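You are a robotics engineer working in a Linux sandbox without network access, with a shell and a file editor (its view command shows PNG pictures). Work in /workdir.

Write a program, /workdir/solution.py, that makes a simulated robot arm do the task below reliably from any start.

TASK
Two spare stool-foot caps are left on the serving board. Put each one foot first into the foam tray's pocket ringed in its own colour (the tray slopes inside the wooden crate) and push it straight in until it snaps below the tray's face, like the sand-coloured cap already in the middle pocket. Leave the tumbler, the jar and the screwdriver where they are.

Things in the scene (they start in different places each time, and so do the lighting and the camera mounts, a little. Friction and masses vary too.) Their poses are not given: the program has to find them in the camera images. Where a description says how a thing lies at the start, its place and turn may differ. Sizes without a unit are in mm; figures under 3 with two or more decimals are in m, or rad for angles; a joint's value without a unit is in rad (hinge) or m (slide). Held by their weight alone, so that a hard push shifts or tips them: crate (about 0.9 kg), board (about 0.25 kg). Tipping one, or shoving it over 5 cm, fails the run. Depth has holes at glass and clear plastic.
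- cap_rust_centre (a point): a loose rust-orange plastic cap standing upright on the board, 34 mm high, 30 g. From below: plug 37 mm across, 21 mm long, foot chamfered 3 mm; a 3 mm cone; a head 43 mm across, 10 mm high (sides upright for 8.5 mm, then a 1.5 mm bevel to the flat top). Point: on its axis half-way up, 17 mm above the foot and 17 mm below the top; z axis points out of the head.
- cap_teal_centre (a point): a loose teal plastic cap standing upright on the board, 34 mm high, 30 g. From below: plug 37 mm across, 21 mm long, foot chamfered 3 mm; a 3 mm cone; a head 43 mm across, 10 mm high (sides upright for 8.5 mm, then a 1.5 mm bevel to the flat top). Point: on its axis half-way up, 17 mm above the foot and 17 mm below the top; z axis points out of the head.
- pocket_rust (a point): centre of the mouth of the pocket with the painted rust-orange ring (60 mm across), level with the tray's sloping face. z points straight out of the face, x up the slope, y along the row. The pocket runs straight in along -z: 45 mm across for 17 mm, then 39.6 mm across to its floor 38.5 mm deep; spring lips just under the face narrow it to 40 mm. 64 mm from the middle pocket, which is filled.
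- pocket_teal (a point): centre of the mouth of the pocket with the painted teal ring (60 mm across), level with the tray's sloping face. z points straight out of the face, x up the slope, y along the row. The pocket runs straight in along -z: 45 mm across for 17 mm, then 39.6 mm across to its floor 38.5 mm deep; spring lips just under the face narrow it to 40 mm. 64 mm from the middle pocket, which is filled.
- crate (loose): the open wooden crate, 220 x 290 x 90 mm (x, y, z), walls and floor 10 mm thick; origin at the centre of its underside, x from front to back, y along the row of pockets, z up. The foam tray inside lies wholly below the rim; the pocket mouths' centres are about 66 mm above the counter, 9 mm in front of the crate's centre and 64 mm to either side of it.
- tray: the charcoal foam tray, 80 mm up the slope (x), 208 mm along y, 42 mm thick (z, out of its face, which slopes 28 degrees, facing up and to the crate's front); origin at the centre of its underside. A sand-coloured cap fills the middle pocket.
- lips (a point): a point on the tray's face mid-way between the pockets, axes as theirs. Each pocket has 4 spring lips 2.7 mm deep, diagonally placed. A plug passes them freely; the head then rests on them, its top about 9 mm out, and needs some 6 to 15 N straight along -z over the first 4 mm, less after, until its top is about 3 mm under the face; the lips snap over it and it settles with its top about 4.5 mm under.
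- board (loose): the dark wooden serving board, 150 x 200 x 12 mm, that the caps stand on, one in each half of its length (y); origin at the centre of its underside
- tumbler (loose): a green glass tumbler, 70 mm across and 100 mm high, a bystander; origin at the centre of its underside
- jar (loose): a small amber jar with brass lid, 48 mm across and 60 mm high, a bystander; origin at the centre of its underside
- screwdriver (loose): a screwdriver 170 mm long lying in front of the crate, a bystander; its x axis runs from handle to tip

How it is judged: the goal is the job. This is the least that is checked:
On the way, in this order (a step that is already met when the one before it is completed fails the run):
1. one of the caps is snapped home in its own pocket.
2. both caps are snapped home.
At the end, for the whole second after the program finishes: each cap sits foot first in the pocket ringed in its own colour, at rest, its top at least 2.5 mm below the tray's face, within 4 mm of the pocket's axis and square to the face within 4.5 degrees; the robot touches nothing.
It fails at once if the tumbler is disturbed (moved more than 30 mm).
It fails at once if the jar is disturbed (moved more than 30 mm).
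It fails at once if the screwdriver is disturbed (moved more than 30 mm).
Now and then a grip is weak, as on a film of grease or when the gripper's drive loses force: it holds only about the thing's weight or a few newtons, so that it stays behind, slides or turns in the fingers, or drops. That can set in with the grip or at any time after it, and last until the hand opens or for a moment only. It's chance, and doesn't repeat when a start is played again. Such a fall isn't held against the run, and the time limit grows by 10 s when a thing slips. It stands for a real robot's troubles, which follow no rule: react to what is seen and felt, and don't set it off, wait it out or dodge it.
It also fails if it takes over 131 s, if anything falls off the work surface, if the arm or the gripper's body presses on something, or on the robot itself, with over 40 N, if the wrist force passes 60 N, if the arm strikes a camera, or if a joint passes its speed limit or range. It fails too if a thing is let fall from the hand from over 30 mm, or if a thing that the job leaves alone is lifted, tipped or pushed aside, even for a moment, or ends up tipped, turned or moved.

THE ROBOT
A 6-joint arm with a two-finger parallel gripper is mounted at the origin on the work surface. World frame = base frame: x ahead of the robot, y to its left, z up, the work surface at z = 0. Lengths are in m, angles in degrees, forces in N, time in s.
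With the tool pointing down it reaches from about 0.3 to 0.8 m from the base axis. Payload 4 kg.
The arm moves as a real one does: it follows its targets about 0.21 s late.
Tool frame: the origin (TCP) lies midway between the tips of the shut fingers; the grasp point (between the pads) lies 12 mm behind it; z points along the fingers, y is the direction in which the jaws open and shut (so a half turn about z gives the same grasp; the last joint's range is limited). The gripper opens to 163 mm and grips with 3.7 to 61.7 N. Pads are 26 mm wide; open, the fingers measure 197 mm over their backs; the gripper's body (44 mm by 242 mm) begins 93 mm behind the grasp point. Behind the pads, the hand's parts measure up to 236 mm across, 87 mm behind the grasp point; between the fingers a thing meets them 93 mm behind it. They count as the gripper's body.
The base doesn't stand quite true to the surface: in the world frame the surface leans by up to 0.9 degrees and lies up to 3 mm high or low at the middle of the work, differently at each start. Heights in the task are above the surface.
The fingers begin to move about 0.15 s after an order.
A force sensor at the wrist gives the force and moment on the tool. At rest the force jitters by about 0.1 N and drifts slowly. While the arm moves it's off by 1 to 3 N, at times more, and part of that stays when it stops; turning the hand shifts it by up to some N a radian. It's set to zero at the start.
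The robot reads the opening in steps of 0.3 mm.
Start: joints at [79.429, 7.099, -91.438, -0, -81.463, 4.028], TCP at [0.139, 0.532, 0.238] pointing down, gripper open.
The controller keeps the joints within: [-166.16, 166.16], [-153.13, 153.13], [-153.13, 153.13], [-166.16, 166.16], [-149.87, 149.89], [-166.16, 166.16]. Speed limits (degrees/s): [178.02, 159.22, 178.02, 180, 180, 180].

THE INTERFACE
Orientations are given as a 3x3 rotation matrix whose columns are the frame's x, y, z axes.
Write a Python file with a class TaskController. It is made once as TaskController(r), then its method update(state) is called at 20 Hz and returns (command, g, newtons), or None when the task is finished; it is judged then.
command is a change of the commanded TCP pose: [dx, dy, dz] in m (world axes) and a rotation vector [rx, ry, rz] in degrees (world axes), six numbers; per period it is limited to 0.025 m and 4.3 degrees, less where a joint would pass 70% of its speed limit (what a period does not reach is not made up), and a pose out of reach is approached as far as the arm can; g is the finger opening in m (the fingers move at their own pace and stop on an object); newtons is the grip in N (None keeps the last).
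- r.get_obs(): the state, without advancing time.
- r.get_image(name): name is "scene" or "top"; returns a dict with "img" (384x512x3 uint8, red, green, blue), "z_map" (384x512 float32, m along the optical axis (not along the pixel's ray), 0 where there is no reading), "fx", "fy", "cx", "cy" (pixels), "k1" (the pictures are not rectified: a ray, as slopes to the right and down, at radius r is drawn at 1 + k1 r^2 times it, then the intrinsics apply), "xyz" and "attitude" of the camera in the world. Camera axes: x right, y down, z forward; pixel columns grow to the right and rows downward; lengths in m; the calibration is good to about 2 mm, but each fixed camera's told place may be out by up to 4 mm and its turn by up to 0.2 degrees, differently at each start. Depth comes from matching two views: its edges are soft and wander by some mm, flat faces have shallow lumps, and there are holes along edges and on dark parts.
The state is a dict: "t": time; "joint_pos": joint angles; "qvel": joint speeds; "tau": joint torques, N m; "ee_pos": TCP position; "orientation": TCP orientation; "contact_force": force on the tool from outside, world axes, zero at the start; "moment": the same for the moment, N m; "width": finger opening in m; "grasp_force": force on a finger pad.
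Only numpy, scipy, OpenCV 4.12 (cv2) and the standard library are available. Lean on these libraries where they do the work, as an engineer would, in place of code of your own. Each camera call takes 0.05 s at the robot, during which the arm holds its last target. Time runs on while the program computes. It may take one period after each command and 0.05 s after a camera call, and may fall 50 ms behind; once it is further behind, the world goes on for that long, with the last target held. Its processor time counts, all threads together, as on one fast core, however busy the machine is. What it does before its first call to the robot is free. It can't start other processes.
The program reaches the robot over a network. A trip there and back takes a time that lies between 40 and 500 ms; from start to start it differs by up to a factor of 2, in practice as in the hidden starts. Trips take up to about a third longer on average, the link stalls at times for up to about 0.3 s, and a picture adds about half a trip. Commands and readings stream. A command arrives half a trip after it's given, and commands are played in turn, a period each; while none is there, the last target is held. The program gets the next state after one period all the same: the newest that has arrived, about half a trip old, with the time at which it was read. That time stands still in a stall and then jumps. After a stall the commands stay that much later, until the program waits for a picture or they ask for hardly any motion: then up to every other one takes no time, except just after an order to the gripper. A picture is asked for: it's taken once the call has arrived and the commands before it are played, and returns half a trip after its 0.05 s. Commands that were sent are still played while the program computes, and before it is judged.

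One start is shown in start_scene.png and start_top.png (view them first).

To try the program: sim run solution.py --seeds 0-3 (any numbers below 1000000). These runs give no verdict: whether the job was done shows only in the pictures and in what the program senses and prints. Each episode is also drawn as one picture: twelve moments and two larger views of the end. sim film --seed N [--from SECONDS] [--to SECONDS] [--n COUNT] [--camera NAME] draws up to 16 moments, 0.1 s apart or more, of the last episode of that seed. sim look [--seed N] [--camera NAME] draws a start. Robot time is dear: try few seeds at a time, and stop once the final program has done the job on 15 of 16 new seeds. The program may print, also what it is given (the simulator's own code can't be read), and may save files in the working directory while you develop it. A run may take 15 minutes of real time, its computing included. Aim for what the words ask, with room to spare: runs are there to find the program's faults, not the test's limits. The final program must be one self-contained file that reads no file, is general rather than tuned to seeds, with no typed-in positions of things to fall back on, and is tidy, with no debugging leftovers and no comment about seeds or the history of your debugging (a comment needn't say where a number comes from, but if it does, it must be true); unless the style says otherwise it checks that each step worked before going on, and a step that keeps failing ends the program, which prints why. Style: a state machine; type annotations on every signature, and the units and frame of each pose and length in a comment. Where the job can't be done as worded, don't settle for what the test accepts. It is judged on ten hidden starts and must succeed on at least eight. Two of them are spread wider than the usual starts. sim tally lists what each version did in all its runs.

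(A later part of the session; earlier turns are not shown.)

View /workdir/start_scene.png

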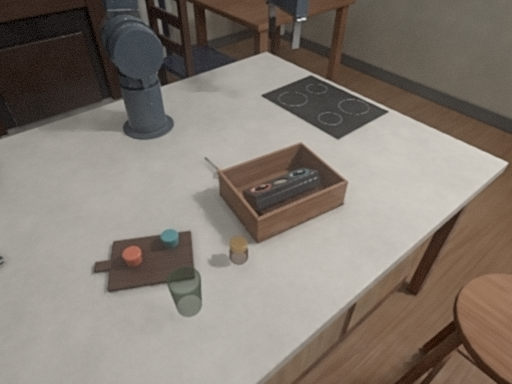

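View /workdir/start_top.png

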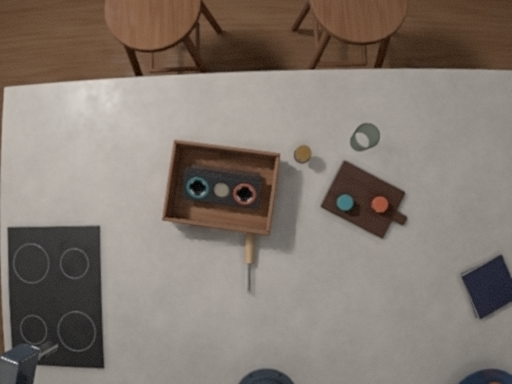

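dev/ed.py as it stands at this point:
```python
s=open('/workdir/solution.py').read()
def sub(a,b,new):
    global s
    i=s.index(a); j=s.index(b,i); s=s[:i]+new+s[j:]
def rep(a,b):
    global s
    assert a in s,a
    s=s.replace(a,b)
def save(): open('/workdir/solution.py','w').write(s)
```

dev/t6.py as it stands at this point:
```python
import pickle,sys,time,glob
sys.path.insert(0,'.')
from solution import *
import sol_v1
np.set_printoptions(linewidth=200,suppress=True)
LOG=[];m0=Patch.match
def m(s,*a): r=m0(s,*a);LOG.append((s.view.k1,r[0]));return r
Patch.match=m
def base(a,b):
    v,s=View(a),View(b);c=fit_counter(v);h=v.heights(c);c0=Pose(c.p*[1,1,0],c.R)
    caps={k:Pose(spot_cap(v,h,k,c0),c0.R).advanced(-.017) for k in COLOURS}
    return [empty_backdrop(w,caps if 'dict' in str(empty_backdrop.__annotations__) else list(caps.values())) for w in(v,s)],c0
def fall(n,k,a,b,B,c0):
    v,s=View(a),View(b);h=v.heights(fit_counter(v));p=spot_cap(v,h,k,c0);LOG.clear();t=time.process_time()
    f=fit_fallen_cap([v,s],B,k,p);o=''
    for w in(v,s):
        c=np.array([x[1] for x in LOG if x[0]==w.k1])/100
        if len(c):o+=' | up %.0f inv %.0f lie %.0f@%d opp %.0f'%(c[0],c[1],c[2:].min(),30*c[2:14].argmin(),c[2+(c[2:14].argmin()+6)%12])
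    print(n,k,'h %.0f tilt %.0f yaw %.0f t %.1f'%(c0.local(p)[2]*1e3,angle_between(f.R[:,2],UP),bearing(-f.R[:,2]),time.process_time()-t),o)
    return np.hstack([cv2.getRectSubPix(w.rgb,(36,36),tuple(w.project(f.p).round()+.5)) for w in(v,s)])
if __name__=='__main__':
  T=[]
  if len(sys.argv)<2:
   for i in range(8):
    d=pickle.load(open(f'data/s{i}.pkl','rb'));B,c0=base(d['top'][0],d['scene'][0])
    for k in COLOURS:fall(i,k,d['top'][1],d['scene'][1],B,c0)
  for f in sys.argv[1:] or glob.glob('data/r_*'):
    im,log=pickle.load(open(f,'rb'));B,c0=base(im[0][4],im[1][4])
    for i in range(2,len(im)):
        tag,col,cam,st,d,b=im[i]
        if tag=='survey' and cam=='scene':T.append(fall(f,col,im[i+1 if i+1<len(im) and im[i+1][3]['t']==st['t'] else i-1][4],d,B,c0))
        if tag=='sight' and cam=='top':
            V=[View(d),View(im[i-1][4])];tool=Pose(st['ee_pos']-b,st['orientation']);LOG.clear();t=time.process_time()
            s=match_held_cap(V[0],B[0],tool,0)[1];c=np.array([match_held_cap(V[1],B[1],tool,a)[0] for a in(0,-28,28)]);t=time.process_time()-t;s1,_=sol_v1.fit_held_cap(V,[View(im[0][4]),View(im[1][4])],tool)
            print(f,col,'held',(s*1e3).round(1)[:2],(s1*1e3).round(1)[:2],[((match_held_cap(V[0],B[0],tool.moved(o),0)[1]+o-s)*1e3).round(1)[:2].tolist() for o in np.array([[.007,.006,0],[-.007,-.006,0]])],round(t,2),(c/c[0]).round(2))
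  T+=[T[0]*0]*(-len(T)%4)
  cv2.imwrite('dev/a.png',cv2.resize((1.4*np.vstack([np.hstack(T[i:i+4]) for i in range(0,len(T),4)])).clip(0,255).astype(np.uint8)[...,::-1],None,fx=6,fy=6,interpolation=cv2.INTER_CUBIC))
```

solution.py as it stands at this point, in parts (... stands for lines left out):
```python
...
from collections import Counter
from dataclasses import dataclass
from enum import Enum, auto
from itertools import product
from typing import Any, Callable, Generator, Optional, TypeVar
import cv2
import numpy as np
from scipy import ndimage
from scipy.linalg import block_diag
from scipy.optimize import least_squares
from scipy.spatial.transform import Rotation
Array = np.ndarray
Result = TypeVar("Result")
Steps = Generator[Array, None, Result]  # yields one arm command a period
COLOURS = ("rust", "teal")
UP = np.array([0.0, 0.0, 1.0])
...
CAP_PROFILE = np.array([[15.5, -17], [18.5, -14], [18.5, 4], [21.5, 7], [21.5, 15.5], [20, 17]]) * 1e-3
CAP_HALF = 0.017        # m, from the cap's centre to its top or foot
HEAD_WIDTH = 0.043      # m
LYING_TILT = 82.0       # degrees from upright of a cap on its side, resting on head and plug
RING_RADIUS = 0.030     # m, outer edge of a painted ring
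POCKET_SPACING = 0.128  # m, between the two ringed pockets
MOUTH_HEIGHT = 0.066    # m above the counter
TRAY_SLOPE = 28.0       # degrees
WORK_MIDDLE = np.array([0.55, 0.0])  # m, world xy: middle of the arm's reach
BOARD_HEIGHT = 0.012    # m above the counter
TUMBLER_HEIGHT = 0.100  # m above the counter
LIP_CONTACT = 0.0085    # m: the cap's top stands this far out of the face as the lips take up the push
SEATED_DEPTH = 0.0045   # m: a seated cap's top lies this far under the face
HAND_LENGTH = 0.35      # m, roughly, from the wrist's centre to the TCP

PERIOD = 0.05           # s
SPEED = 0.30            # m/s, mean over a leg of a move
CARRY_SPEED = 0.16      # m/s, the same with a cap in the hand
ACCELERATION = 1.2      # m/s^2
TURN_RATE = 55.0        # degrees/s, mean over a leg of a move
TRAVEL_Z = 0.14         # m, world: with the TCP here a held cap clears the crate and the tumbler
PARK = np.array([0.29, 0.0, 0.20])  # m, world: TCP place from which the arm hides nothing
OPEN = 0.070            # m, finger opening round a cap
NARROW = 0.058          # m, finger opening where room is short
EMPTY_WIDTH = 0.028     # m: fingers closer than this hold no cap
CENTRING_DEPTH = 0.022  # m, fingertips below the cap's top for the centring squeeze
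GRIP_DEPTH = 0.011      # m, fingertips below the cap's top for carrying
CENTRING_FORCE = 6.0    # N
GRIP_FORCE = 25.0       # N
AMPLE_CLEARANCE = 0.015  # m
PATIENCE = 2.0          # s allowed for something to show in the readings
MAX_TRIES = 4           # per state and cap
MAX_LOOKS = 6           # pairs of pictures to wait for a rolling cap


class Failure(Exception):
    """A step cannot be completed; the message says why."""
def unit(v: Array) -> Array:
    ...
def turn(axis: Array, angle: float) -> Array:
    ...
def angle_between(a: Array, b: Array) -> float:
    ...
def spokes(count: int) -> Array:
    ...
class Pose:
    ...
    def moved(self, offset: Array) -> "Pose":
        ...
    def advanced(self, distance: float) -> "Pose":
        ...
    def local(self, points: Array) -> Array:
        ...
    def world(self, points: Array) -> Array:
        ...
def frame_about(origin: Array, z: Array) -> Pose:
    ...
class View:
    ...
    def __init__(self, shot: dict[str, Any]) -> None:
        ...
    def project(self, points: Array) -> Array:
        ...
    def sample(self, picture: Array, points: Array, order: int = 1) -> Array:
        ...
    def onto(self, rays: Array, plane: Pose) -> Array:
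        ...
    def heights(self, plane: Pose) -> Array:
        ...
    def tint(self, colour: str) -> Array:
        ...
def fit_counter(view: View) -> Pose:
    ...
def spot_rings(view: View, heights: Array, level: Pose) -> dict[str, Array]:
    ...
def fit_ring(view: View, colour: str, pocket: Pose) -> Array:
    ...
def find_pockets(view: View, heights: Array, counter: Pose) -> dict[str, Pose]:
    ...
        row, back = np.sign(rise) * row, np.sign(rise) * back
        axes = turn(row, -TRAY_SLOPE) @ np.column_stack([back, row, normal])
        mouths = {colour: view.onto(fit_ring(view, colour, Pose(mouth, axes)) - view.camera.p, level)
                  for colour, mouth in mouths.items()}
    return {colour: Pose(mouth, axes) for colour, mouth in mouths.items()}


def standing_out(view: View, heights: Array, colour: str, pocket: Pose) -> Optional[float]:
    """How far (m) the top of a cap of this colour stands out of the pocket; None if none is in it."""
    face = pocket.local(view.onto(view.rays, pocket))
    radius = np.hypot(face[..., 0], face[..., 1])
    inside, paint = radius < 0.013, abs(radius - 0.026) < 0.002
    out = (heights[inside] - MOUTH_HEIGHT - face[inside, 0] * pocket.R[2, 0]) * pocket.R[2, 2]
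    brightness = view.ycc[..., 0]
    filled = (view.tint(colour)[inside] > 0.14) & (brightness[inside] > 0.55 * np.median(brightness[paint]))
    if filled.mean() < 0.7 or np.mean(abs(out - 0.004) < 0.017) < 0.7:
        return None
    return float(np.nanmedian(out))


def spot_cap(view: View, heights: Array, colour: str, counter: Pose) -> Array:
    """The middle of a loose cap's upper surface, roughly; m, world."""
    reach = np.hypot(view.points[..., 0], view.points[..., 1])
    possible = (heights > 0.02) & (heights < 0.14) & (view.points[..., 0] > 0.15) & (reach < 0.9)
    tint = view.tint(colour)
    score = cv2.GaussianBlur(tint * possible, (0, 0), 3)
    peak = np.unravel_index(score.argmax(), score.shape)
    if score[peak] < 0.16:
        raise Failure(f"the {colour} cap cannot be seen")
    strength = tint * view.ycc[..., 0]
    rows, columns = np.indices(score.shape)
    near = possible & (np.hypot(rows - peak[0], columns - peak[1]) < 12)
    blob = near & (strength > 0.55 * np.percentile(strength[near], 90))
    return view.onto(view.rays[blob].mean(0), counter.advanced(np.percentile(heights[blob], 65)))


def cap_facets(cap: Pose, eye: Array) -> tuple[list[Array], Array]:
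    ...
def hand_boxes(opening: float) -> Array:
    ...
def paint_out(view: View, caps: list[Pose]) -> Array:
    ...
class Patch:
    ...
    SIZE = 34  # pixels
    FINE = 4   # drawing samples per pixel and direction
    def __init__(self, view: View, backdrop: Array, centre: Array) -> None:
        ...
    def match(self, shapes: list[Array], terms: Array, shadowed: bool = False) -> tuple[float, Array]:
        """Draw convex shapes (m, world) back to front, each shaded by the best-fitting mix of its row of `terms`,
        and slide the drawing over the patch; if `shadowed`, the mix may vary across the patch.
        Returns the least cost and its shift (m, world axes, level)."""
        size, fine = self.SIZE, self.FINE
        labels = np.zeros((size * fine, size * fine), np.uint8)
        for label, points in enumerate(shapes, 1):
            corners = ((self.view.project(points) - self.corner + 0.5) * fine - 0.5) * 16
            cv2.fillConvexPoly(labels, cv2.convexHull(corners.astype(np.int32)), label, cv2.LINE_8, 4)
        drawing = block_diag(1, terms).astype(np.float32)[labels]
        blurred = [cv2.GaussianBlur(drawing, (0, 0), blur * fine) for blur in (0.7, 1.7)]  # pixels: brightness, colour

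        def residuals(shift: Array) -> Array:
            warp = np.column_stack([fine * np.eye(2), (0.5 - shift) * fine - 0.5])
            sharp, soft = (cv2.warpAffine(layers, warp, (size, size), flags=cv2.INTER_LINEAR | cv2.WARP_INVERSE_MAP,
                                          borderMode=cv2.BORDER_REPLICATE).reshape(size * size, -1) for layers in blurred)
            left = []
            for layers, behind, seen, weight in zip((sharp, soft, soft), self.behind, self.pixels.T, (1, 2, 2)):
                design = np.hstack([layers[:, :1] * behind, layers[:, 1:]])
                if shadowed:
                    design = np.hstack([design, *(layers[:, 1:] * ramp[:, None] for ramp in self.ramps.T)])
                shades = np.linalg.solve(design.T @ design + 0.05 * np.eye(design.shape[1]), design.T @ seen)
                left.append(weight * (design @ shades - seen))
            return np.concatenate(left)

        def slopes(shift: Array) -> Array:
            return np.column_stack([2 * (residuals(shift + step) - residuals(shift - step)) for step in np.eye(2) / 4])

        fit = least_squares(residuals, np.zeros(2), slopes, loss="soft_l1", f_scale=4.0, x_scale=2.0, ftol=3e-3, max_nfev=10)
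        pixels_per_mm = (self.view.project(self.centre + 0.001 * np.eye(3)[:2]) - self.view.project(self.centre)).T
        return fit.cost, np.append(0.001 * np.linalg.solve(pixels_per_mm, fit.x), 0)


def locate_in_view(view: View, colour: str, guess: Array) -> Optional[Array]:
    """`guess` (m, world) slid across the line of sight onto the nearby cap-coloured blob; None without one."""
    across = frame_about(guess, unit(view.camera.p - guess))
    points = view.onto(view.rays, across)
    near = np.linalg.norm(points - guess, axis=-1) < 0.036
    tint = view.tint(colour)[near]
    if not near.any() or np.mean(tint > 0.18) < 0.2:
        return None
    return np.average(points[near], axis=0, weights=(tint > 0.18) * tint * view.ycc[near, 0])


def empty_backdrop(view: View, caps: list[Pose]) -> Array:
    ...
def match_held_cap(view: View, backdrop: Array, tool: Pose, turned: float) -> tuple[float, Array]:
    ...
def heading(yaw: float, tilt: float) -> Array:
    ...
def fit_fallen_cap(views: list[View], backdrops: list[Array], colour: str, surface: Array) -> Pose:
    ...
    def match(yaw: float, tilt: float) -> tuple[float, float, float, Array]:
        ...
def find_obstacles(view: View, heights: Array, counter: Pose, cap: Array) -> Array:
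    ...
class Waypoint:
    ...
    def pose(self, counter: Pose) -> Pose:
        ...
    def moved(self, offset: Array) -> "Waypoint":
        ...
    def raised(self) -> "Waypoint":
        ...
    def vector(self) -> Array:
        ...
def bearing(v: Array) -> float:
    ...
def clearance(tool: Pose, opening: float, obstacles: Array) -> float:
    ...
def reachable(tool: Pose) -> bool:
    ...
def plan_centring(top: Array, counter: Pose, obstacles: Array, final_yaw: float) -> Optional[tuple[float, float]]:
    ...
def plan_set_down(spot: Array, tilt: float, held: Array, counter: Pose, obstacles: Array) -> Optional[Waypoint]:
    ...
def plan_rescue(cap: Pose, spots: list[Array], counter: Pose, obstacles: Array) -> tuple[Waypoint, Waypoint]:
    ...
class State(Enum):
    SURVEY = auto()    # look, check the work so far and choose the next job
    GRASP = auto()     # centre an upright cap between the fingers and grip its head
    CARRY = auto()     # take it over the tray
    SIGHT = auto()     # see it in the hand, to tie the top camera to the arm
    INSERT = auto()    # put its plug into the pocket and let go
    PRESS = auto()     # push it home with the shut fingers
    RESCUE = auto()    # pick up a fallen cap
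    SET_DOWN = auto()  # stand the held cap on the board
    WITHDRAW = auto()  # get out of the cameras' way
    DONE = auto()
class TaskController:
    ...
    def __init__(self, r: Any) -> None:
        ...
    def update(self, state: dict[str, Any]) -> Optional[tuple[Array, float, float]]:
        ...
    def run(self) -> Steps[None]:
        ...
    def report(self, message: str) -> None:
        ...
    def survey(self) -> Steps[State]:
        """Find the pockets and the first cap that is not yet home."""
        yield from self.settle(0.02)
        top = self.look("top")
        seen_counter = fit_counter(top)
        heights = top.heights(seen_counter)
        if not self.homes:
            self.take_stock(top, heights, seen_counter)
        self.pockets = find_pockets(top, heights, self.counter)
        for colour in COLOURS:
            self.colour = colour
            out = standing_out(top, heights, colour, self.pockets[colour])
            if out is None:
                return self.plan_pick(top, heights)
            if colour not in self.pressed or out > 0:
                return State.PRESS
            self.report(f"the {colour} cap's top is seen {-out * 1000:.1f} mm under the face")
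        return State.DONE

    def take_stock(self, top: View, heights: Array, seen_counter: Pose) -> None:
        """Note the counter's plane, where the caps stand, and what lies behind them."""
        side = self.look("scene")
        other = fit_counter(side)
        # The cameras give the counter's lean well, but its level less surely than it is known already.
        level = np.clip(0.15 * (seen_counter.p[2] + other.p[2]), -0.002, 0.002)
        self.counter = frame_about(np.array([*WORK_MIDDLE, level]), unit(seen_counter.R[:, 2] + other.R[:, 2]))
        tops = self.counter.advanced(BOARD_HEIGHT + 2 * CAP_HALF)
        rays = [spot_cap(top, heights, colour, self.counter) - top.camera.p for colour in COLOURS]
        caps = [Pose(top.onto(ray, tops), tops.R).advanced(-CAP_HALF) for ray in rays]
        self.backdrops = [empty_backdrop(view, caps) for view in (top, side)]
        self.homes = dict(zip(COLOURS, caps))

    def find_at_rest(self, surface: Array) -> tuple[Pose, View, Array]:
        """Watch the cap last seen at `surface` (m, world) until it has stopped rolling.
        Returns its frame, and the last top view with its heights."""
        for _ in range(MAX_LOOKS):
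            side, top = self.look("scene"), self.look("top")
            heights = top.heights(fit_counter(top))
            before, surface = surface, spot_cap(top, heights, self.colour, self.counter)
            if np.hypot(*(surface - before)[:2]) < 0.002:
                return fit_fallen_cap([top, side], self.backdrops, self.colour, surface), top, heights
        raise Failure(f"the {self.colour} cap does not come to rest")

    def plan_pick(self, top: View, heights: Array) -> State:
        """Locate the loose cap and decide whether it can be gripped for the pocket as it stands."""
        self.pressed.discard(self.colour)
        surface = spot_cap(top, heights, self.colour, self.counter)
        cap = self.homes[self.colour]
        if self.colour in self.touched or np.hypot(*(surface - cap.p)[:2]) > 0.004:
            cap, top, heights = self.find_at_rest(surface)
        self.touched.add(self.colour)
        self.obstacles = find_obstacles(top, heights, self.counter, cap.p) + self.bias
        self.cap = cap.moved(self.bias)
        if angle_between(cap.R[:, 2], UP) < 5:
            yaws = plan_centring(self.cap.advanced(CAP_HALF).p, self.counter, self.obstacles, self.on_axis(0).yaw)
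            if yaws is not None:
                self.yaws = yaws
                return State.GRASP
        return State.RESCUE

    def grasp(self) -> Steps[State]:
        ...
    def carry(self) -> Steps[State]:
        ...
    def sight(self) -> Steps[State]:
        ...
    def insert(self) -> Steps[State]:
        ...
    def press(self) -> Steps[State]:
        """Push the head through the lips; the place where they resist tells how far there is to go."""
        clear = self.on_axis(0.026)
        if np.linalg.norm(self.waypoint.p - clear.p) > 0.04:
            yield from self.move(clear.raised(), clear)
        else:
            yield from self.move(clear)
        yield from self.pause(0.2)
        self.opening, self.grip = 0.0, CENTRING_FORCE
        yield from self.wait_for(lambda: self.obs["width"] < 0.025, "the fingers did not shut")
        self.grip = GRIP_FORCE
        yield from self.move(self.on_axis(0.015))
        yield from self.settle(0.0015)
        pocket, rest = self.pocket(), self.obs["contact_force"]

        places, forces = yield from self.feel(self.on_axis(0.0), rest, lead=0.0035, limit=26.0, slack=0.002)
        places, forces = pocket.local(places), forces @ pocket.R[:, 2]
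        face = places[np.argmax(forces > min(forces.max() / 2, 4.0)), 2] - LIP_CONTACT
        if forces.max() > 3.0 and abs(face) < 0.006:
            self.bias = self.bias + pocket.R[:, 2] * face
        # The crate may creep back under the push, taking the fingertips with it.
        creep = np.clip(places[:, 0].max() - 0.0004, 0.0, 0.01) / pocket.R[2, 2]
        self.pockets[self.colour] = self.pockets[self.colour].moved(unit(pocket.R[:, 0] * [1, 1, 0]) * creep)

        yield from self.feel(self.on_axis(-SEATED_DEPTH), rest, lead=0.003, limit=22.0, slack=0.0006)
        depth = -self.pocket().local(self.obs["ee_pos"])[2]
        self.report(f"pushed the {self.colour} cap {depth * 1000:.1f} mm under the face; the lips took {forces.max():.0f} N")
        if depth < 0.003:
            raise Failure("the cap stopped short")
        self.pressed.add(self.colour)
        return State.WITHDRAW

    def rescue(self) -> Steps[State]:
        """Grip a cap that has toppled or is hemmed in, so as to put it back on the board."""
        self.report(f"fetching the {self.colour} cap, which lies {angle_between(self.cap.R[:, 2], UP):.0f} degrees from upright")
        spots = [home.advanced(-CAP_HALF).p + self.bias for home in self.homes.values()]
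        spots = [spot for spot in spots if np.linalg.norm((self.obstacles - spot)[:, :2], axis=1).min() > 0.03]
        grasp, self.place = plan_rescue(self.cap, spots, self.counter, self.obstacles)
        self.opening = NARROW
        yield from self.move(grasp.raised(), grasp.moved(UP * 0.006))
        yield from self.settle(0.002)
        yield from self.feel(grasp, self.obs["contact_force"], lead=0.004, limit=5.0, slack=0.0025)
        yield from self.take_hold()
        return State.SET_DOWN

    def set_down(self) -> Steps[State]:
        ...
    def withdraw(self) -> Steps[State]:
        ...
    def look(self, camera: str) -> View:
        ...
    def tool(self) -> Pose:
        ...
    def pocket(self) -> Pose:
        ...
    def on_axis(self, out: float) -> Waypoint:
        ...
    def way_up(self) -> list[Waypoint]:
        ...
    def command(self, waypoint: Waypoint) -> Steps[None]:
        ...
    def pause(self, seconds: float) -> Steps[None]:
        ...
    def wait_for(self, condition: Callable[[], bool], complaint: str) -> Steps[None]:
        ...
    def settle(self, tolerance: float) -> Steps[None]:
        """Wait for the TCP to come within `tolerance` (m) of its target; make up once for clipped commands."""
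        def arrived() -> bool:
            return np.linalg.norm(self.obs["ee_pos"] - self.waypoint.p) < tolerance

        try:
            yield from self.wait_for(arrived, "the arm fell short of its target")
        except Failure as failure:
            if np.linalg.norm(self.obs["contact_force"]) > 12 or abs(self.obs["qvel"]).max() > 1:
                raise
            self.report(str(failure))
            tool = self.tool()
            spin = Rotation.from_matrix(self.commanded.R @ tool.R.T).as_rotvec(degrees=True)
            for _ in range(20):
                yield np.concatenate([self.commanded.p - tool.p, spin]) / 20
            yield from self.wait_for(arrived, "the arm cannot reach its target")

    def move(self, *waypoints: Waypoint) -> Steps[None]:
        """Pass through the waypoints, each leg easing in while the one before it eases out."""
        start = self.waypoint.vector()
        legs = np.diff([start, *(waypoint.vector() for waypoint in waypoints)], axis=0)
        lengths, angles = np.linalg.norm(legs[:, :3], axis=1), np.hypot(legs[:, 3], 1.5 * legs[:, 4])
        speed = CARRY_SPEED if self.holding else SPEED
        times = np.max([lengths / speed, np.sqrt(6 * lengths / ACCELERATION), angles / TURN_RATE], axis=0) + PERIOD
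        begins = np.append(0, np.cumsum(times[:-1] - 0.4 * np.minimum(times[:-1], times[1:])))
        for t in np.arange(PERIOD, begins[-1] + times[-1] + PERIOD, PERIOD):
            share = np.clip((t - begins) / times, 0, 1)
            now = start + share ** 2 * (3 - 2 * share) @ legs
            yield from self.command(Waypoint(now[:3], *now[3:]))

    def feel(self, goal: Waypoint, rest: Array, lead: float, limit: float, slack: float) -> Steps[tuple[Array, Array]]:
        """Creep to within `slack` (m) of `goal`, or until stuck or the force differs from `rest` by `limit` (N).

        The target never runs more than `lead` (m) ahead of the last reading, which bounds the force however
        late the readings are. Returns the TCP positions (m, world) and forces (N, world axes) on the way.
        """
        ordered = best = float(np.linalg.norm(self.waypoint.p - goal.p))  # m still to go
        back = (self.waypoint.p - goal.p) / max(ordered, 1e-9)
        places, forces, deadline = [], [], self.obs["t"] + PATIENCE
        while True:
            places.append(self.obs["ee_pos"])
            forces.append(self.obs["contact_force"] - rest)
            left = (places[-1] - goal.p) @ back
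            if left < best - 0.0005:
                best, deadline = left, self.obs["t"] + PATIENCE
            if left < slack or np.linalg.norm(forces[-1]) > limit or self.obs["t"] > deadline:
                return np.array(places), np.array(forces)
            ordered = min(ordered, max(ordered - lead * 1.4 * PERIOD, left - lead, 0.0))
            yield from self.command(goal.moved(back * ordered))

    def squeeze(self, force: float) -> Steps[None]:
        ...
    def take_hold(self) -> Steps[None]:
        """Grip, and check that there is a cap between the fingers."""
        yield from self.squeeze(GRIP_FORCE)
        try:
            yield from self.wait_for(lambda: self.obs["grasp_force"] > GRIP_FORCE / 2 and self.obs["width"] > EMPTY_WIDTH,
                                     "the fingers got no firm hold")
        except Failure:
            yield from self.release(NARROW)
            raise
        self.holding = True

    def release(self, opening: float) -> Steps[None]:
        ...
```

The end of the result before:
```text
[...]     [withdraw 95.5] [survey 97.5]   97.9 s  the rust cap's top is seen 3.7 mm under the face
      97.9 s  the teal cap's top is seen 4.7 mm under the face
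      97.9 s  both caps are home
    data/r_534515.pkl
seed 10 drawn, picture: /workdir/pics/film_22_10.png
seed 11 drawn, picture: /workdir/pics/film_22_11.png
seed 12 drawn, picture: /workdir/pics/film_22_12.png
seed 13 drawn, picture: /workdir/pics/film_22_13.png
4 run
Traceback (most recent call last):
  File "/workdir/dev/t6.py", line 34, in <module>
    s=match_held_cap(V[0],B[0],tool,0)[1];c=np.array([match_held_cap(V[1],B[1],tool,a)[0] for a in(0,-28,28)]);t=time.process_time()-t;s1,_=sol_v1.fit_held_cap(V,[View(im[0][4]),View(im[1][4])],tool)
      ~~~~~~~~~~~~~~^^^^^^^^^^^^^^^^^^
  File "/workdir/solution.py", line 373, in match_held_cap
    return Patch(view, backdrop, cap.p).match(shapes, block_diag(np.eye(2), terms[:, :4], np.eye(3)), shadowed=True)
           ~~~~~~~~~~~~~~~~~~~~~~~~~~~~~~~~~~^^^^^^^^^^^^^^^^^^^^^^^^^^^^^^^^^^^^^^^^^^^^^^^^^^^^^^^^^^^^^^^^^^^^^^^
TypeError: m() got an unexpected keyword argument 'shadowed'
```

```bash
cd /workdir; sed -i 's/def m(s,\*a): r=m0(s,\*a)/def m(s,*a,**k): r=m0(s,*a,**k)/' dev/t6.py; OMP_NUM_THREADS=1 python3 dev/t6.py data/old/r_{540513,479264,505827,499735}.pkl data/r_*
cat > dev/pl.py <<'E'
import pickle,sys,numpy as np,cv2
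T=[]
for f in sys.argv[1:]:
    im,log=pickle.load(open(f,'rb'));row=[]
    J=np.array([l[2]['joint_pos'] for l in log]);print(f,J.min(0).round(),J.max(0).round())
    for col in('rust','teal'):
      for tag in('insert','press'):
        I=np.full((220,460,3),255,np.uint8);row.append(I)
        L=[l for l in log if l[0]==tag and l[1]==col]
        if not L: continue
        p,R=L[-1][4];i=[k for k,l in enumerate(log) if l is L[-1]][0];L=L+log[i+1:i+14]
        X=np.array([(l[2]['ee_pos']-p)@R for l in L])*1e3;F=np.array([l[2]['contact_force']@R for l in L])
        k=np.where(X[:-14,2]>(26.5 if tag=='insert' else 15))[0][-1];X,F=X[k:],F[k:]-F[k]
        xy=lambda z,f:np.c_[(28-z)*13,170-f*10].astype(np.int32)
        for z in(20,9,0,-3,-4.5):cv2.polylines(I,[xy(np.array([z,z]),np.array([-5,17]))],0,(200,200,200))
        for v in(0,5,10):cv2.polylines(I,[xy(np.array([28,-6]),np.array([v,v]))],0,(200,200,200))
        for a,c in enumerate(((0,0,255),(0,160,0),(255,0,0))):cv2.polylines(I,[xy(X[:,2],F[:,a])],0,c)
        cv2.polylines(I,[xy(X[:,2],X[:,0])],0,(0,0,0))
        cv2.putText(I,f'{f[-10:-4]} {col} {tag} {len(X)/20}s',(5,14),0,.45,(0,0,0))
    T.append(np.hstack(row))
cv2.imwrite('dev/b.png',np.vstack(T))
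E
python3 dev/pl.py data/old/r_{540513,479264,505827,499735}.pkl data/r_*
```

View /workdir/dev/b.png

View /workdir/pics/film_22_12.png

```text
data/old/r_540513.pkl rust held [-3.1 -2.9] [-3.3 -3. ] [[-0.4, 0.1], [0.2, 0.2]] 0.06 [1.   1.08 1.13]
data/old/r_540513.pkl teal held [-0.5  0.3] [-0.3 -0.1] [[-0.3, -0.1], [-0.0, 0.2]] 0.1 [1.   1.04 1.11]
data/old/r_479264.pkl rust held [-0.6 -3.6] [-0.6 -3.6] [[0.0, -0.1], [-0.0, 0.1]] 0.1 [1.   1.19 1.16]
data/old/r_479264.pkl teal held [-0.  -0.2] [ 0.1 -0.3] [[0.4, -0.3], [0.0, -0.0]] 0.09 [1.   1.1  1.13]
data/old/r_505827.pkl rust held [2.6 1. ] [1.4 1.2] [[-0.1, 0.5], [-0.1, 0.2]] 0.1 [1.   1.15 1.08]
data/old/r_505827.pkl teal held [ 0.4 -0.2] [ 0.4 -0.2] [[-0.3, 0.2], [0.1, -0.3]] 0.11 [1.   1.19 1.07]
data/old/r_499735.pkl rust held [-1.5  1. ] [-1.6  0.6] [[-0.4, 0.1], [-1.3, 1.0]] 0.09 [1.   1.2  1.25]
data/old/r_499735.pkl teal held [-0.1  0. ] [-0.9  0.1] [[0.3, -0.5], [-1.4, 0.9]] 0.07 [1.   1.22 1.24]
data/r_490292.pkl rust h 47 tilt 82 yaw 83 t 0.4  | up 209 inv 195 lie 153@90 opp 227 | up 343 inv 468 lie 187@90 opp 304
data/r_490292.pkl rust h 44 tilt 0 yaw 0 t 0.3  | up 61 inv 82 lie 115@210 opp 146 | up 84 inv 288 lie 176@0 opp 307
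data/r_490292.pkl rust held [-5.6 -0.9] [-5.6 -1.5] [[-0.1, -0.7], [0.4, -0.3]] 0.12 [1.   1.47 1.24]
data/r_490292.pkl teal held [-0.3 -0.3] [-0.1 -0.5] [[0.9, -0.1], [0.1, 0.1]] 0.08 [1.   1.23 1.24]
data/r_498046.pkl rust h 46 tilt 82 yaw -164 t 0.5  | up 259 inv 253 lie 181@210 opp 266 | up 400 inv 406 lie 224@210 opp 484
data/r_498046.pkl rust h 50 tilt 82 yaw -76 t 0.5  | up 211 inv 185 lie 87@270 opp 177 | up 331 inv 333 lie 200@270 opp 311
data/r_498046.pkl rust h 47 tilt 0 yaw 0 t 0.3  | up 74 inv 80 lie 148@210 opp 184 | up 196 inv 329 lie 257@330 opp 338
data/r_498046.pkl rust held [-0.6  1.3] [-1.6  2. ] [[0.3, 0.1], [-0.5, 0.3]] 0.08 [1.   1.22 1.07]
data/r_498046.pkl teal h 37 tilt 82 yaw 7 t 0.5  | up 528 inv 521 lie 496@0 opp 552 | up 485 inv 459 lie 433@0 opp 476
data/r_498046.pkl teal h 47 tilt 0 yaw 0 t 0.3  | up 82 inv 87 lie 150@240 opp 210 | up 207 inv 346 lie 267@330 opp 354
data/r_498046.pkl teal held [-0.   0.8] [-1.   1.5] [[0.3, 0.2], [-0.7, 0.3]] 0.09 [1.   1.15 1.06]
data/r_534515.pkl rust h 37 tilt 82 yaw -104 t 0.2  | up 319 inv 314 lie 283@270 opp 377
data/r_534515.pkl rust h 45 tilt 0 yaw 0 t 0.3  | up 56 inv 70 lie 94@210 opp 121 | up 86 inv 260 lie 152@0 opp 255
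data/r_534515.pkl rust held [0.9 1. ] [0.8 1. ] [[0.1, 0.0], [-0.3, 0.4]] 0.07 [1.   1.27 1.28]
data/r_534515.pkl teal held [0.  0.1] [ 0.3 -0.1] [[0.3, -0.1], [-0.0, 0.1]] 0.09 [1.   1.35 1.26]
data/r_538737.pkl rust h 33 tilt 180 yaw 0 t 0.3  | up 216 inv 189 lie 210@270 opp 242 | up 369 inv 225 lie 321@180 opp 358
data/r_538737.pkl rust h 47 tilt 82 yaw -106 t 0.4  | up 171 inv 133 lie 77@270 opp 193 | up 195 inv 226 lie 83@240 opp 221
data/r_538737.pkl rust h 45 tilt 0 yaw 0 t 0.3  | up 63 inv 76 lie 114@210 opp 140 | up 73 inv 267 lie 151@0 opp 278
data/r_538737.pkl rust held [-0.2 -1.6] [-1.  -1.2] [[0.8, -0.3], [-0.8, 0.1]] 0.08 [1.   1.3  1.16]
data/r_538737.pkl teal held [-0.1 -0.2] [ 0.5 -0.5] [[0.8, -0.7], [0.2, -0.5]] 0.08 [1.   1.26 1.2 ]
data/old/r_540513.pkl [ -24.  -37. -132.  -33.  -86. -131.] [ 79.  29. -86.   3. -34. 124.]
data/old/r_479264.pkl [ -30.  -38. -133.  -36.  -85. -102.] [ 79.  30. -86.   1. -39. 108.]
data/old/r_505827.pkl [ -23.  -37. -132.  -34.  -85.  -87.] [ 79.  34. -80.   1. -40.  80.]
data/old/r_499735.pkl [ -41.  -37. -132.  -30.  -85. -116.] [ 79.  14. -92.   2. -29. 124.]
data/r_490292.pkl [ -56.  -40. -138.  -92. -106. -101.] [ 79.  59. -48.  23. -30. 126.]
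data/r_498046.pkl [ -38.  -40. -145.  -61. -110.  -43.] [ 80.  56. -55.  43. -26. 129.]
data/r_534515.pkl [ -48.  -37. -132.  -36. -115. -116.] [ 79.  65. -44.  27. -29. 125.]
data/r_538737.pkl [ -56.  -38. -135.  -56. -114. -116.] [ 79.  64. -41.  60. -32. 125.]
```

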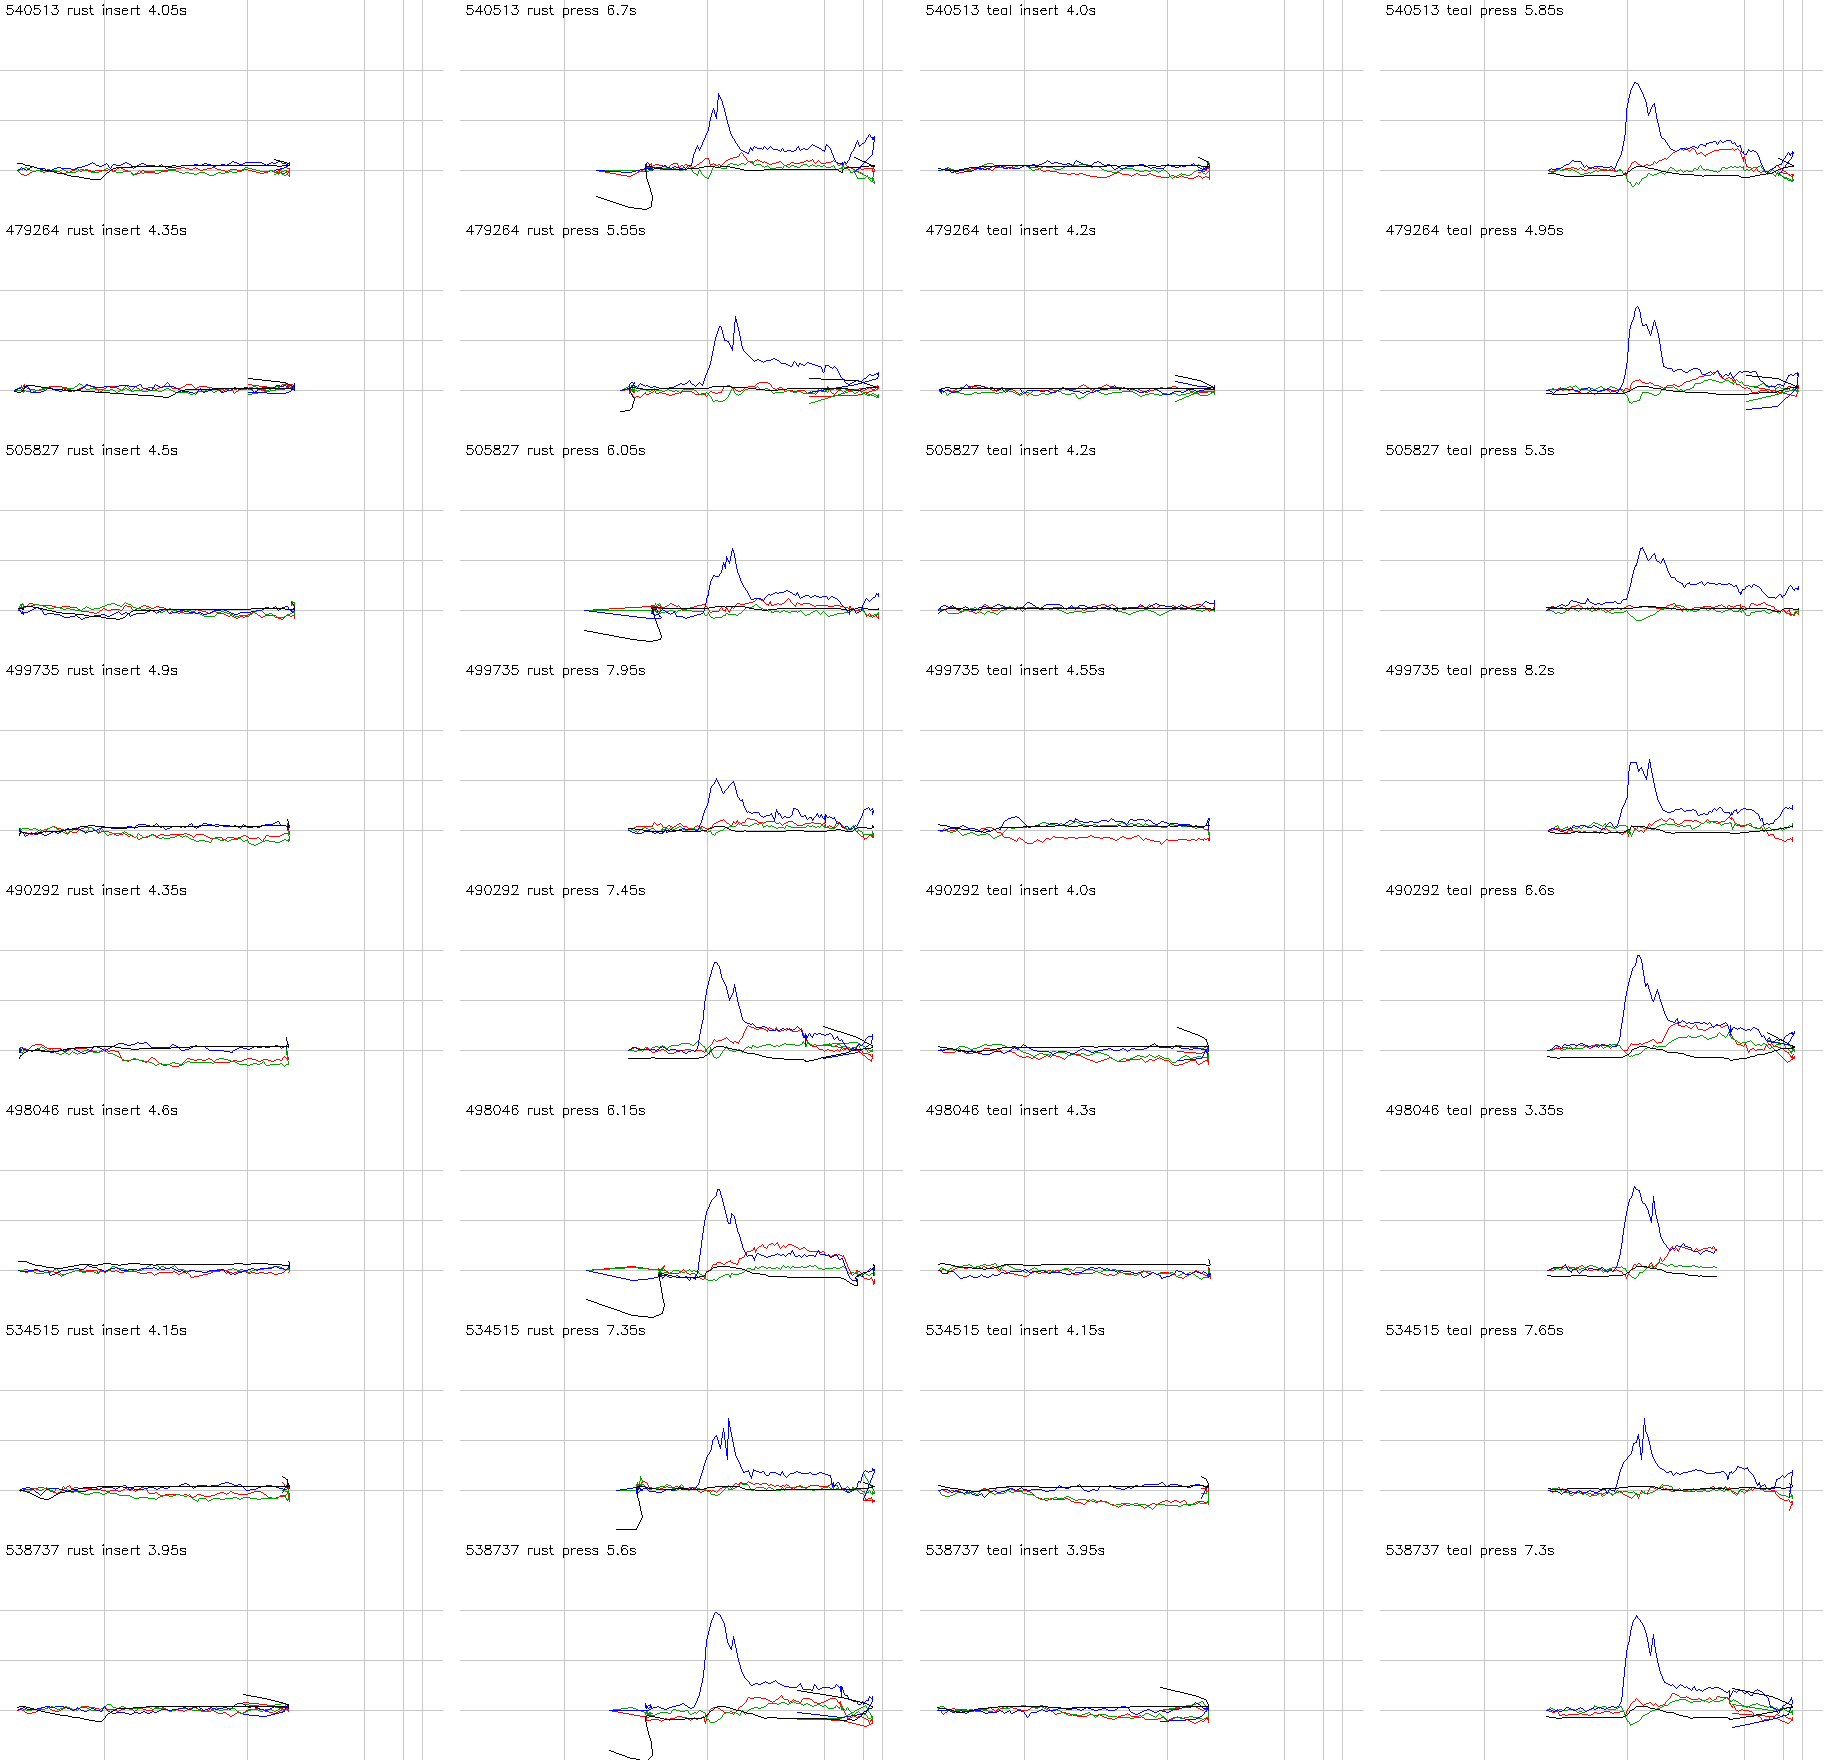

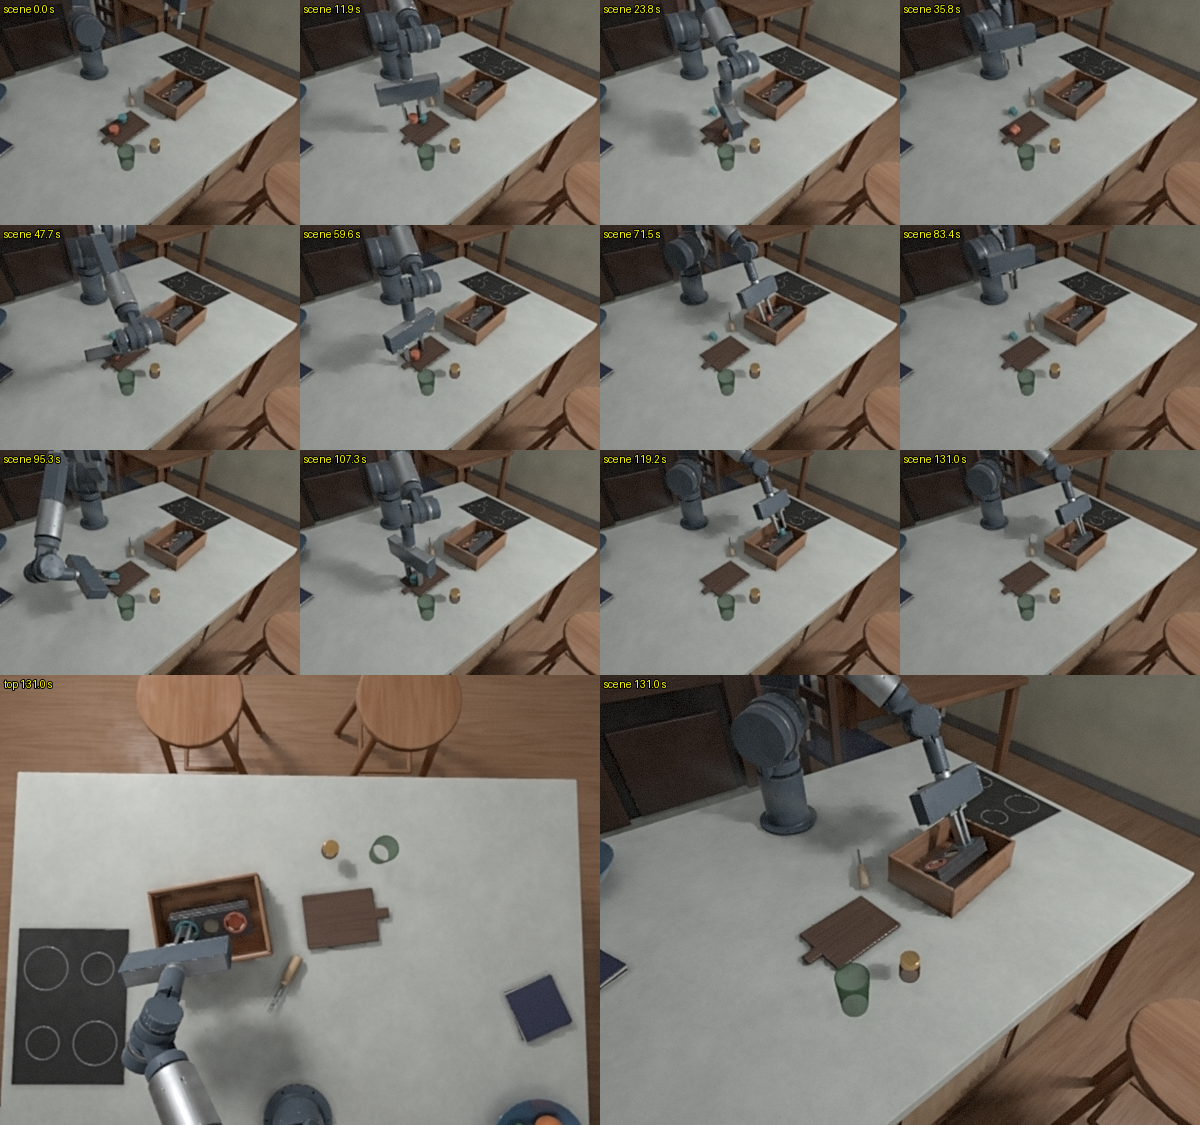

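```bash
cd /workdir/dev; python3 - <<'E'
from ed import *
sub('def standing_out','    tint = view.tint(colour)\n    score','''def relief(view: View, heights: Array, pocket: Pose) -> tuple[Array, Array]:
    """For each pixel, its distance from the pocket's centre along the tray's face, and its height out of it; m."""
    face = pocket.local(view.onto(view.rays, pocket))
    out = (heights - MOUTH_HEIGHT - face[..., 0] * pocket.R[2, 0]) * pocket.R[2, 2]
    return np.hypot(face[..., 0], face[..., 1]), out


def standing_out(view: View, heights: Array, colour: str, pocket: Pose) -> Optional[float]:
    """How far (m) the top of a cap of this colour stands out of the pocket; None if none is in it."""
    radius, out = relief(view, heights, pocket)
    inside, paint = radius < 0.013, abs(radius - 0.026) < 0.002
    brightness = view.ycc[..., 0]
    filled = (view.tint(colour)[inside] > 0.14) & (brightness[inside] > 0.45 * np.median(brightness[paint]))
    if filled.mean() < 0.7 or np.mean(abs(out[inside] - 0.004) < 0.017) < 0.7:
        return None
    return float(np.nanmedian(out[inside]))


def spot_cap(view: View, heights: Array, colour: str, counter: Pose, pocket: Pose) -> Array:
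    """The middle of a loose cap's upper side, roughly (m, world); `pocket` has the ring of the same colour."""
    radius, out = relief(view, heights, pocket)
    in_reach = (view.points[..., 0] > 0.15) & (np.hypot(view.points[..., 0], view.points[..., 1]) < 0.9)
    possible = in_reach & (heights > 0.02) & (heights < 0.14) & ((radius > 0.04) | (out > 0.008))
''')
rep('''            self.take_stock(top, heights, seen_counter)
        self.pockets =''','''            self.take_stock(top, heights, seen_counter)
        else:
            self.pockets =''')
rep('''        tops = self.counter.advanced''','''        self.pockets = find_pockets(top, heights, self.counter)
        tops = self.counter.advanced''')
rep("Note the counter's plane, where the caps stand,","Note the counter's plane, the pockets, where the caps stand,")
rep('''spot_cap(top, heights, colour, self.counter) - top.camera.p for colour in COLOURS]''','''spot_cap(top, heights, colour, self.counter, self.pockets[colour]) - top.camera.p for colour in COLOURS]''')
rep('spot_cap(top, heights, self.colour, self.counter)','spot_cap(top, heights, self.colour, self.counter, self.pockets[self.colour])')
sub('        yield from self.wait_for(lambda: self.obs["width"] < 0.025','        places, forces = yield from self.feel','''        try:
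            yield from self.wait_for(lambda: self.obs["width"] < EMPTY_WIDTH / 2, "the fingers did not shut")
        except Failure:
            yield from self.release(NARROW)
            raise
        self.grip = GRIP_FORCE
        yield from self.settle(0.002)
        pocket, rest = self.pocket(), self.obs["contact_force"]

        yield from self.feel(self.on_axis(0.013), rest, lead=0.006, limit=12.0, slack=0.004)
''')
rep('''ACCELERATION = 1.2      # m/s^2
''','''BRISKNESS = 0.1         # m/s^3: a leg's length over its time cubed stays below this, so the hand does not swing
''')
rep('np.sqrt(6 * lengths / ACCELERATION)','np.cbrt(lengths / BRISKNESS)')
rep('lead * 1.4 * PERIOD','lead * PERIOD / FEEDBACK_DELAY')
rep('''PATIENCE = ''','''FEEDBACK_DELAY = 0.7    # s, roughly, from a command to its effect in the readings
PATIENCE = ''')
rep('''            yield from self.wait_for(lambda: self.obs["grasp_force"] > GRIP_FORCE / 2 and self.obs["width"] > EMPTY_WIDTH,
                                     "the fingers got no firm hold")''','''            yield from self.wait_for(
                lambda: self.obs["grasp_force"] > GRIP_FORCE / 2 and self.obs["width"] > EMPTY_WIDTH,
                "the fingers got no firm hold")''')
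rep('''        self.report(f"fetching the {self.colour} cap, which lies {angle_between(self.cap.R[:, 2], UP):.0f} degrees from upright")''','''        lean = angle_between(self.cap.R[:, 2], UP)
        self.report(f"fetching the {self.colour} cap, which lies {lean:.0f} degrees from upright")''')
rep('''self.report(f"pushed the {self.colour} cap {depth * 1000:.1f} mm under the face; the lips took {forces.max():.0f} N")''','''self.report(f"pushed the {self.colour} cap {depth * 1000:.1f} mm under the face, with {forces.max():.0f} N")''')
rep('''slopes, loss="soft_l1", f_scale=4.0, x_scale''','''slopes, loss="soft_l1", f_scale=4.0,
                            x_scale''')
save()
E
cd ..; awk 'length>120{print FILENAME":"NR}' solution.py; wc -l solution.py; sim run solution.py --seeds 100-105
```

```text
solution.py:330
896 solution.py
seed 100: ran (70.86 s, 0.49 s of it while the program computed)
  peaks (forces smoothed over 0.04 s; joint_speed as a share of its limit): {'wrist_N': 9.63, 'joint_speed': 0.44}
  printed:
      16.4 s  the held rust cap is seen [-1.8 -7.5] mm off
      31.5 s  pushed the rust cap 3.9 mm under the face, with 6 N
      34.6 s  the rust cap's top is seen 6.6 mm under the face
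      50.0 s  the held teal cap is seen [-0.1  1.6] mm off
      65.5 s  pushed the teal cap 3.8 mm under the face, with 11 N
      68.6 s  the rust cap's top is seen 4.2 mm under the face
      68.6 s  the teal cap's top is seen 4.6 mm under the face
      68.6 s  both caps are home
seed 101: ran (66.74 s, 0.41 s of it while the program computed)
  peaks (forces smoothed over 0.04 s; joint_speed as a share of its limit): {'wrist_N': 10.05, 'joint_speed': 0.43}
  printed:
      15.8 s  the held rust cap is seen [ 0.7 -0.1] mm off
      30.4 s  pushed the rust cap 3.8 mm under the face, with 10 N
      33.3 s  the rust cap's top is seen 3.2 mm under the face
      46.9 s  the held teal cap is seen [0.9 0.2] mm off
      61.7 s  pushed the teal cap 3.8 mm under the face, with 10 N
      64.6 s  the rust cap's top is seen 4.3 mm under the face
      64.6 s  the teal cap's top is seen 2.3 mm under the face
      64.6 s  both caps are home
seed 102: ran (77.29 s, 0.41 s of it while the program computed)
  peaks (forces smoothed over 0.04 s; joint_speed as a share of its limit): {'wrist_N': 8.78, 'joint_speed': 0.55}
  printed:
      16.9 s  the held rust cap is seen [4.2 1.5] mm off
      35.5 s  pushed the rust cap 3.8 mm under the face, with 8 N
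      38.5 s  the rust cap's top is seen 5.0 mm under the face
      54.0 s  the held teal cap is seen [ 0.7 -0.3] mm off
      71.9 s  pushed the teal cap 3.8 mm under the face, with 9 N
      75.0 s  the rust cap's top is seen 5.6 mm under the face
      75.0 s  the teal cap's top is seen 4.8 mm under the face
      75.0 s  both caps are home
seed 103: ran (64.07 s, 0.57 s of it while the program computed)
  peaks (forces smoothed over 0.04 s; joint_speed as a share of its limit): {'wrist_N': 8.44, 'joint_speed': 0.43}
  printed:
      16.3 s  the held rust cap is seen [-2.8  7.3] mm off
      29.5 s  pushed the rust cap 4.0 mm under the face, with 9 N
      32.4 s  the rust cap's top is seen 4.4 mm under the face
      45.7 s  the held teal cap is seen [-0.2 -0.4] mm off
      59.1 s  pushed the teal cap 3.9 mm under the face, with 7 N
      62.0 s  the rust cap's top is seen 4.0 mm under the face
      62.0 s  the teal cap's top is seen 5.7 mm under the face
      62.0 s  both caps are home
seed 104: ran (68.27 s, 0.42 s of it while the program computed)
  peaks (forces smoothed over 0.04 s; joint_speed as a share of its limit): {'wrist_N': 8.85, 'joint_speed': 0.45}
  printed:
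      15.4 s  the held rust cap is seen [-2.  -0.2] mm off
      30.3 s  pushed the rust cap 3.8 mm under the face, with 9 N
      33.1 s  the rust cap's top is seen 5.9 mm under the face
      47.0 s  the held teal cap is seen [-0.5  0. ] mm off
      63.2 s  pushed the teal cap 3.9 mm under the face, with 6 N
      66.2 s  the rust cap's top is seen 6.5 mm under the face
      66.2 s  the teal cap's top is seen 2.5 mm under the face
      66.2 s  both caps are home
seed 105: ran (74.96 s, 0.52 s of it while the program computed)
  peaks (forces smoothed over 0.04 s; joint_speed as a share of its limit): {'wrist_N': 6.88, 'joint_speed': 0.54}
  printed:
      18.2 s  the held rust cap is seen [4.  5.6] mm off
      33.6 s  pushed the rust cap 3.7 mm under the face, with 7 N
      36.6 s  the rust cap's top is seen 1.8 mm under the face
      51.2 s  the held teal cap is seen [-0.7  0.1] mm off
      69.4 s  pushed the teal cap 3.8 mm under the face, with 7 N
      72.6 s  the rust cap's top is seen 2.5 mm under the face
      72.6 s  the teal cap's top is seen 5.1 mm under the face
      72.6 s  both caps are home
seed 100 drawn, picture: /workdir/pics/film_28_100.png
seed 101 drawn, picture: /workdir/pics/film_28_101.png
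seed 102 drawn, picture: /workdir/pics/film_28_102.png
seed 103 drawn, picture: /workdir/pics/film_28_103.png
seed 104 drawn, picture: /workdir/pics/film_28_104.png
seed 105 drawn, picture: /workdir/pics/film_28_105.png
6 run
```

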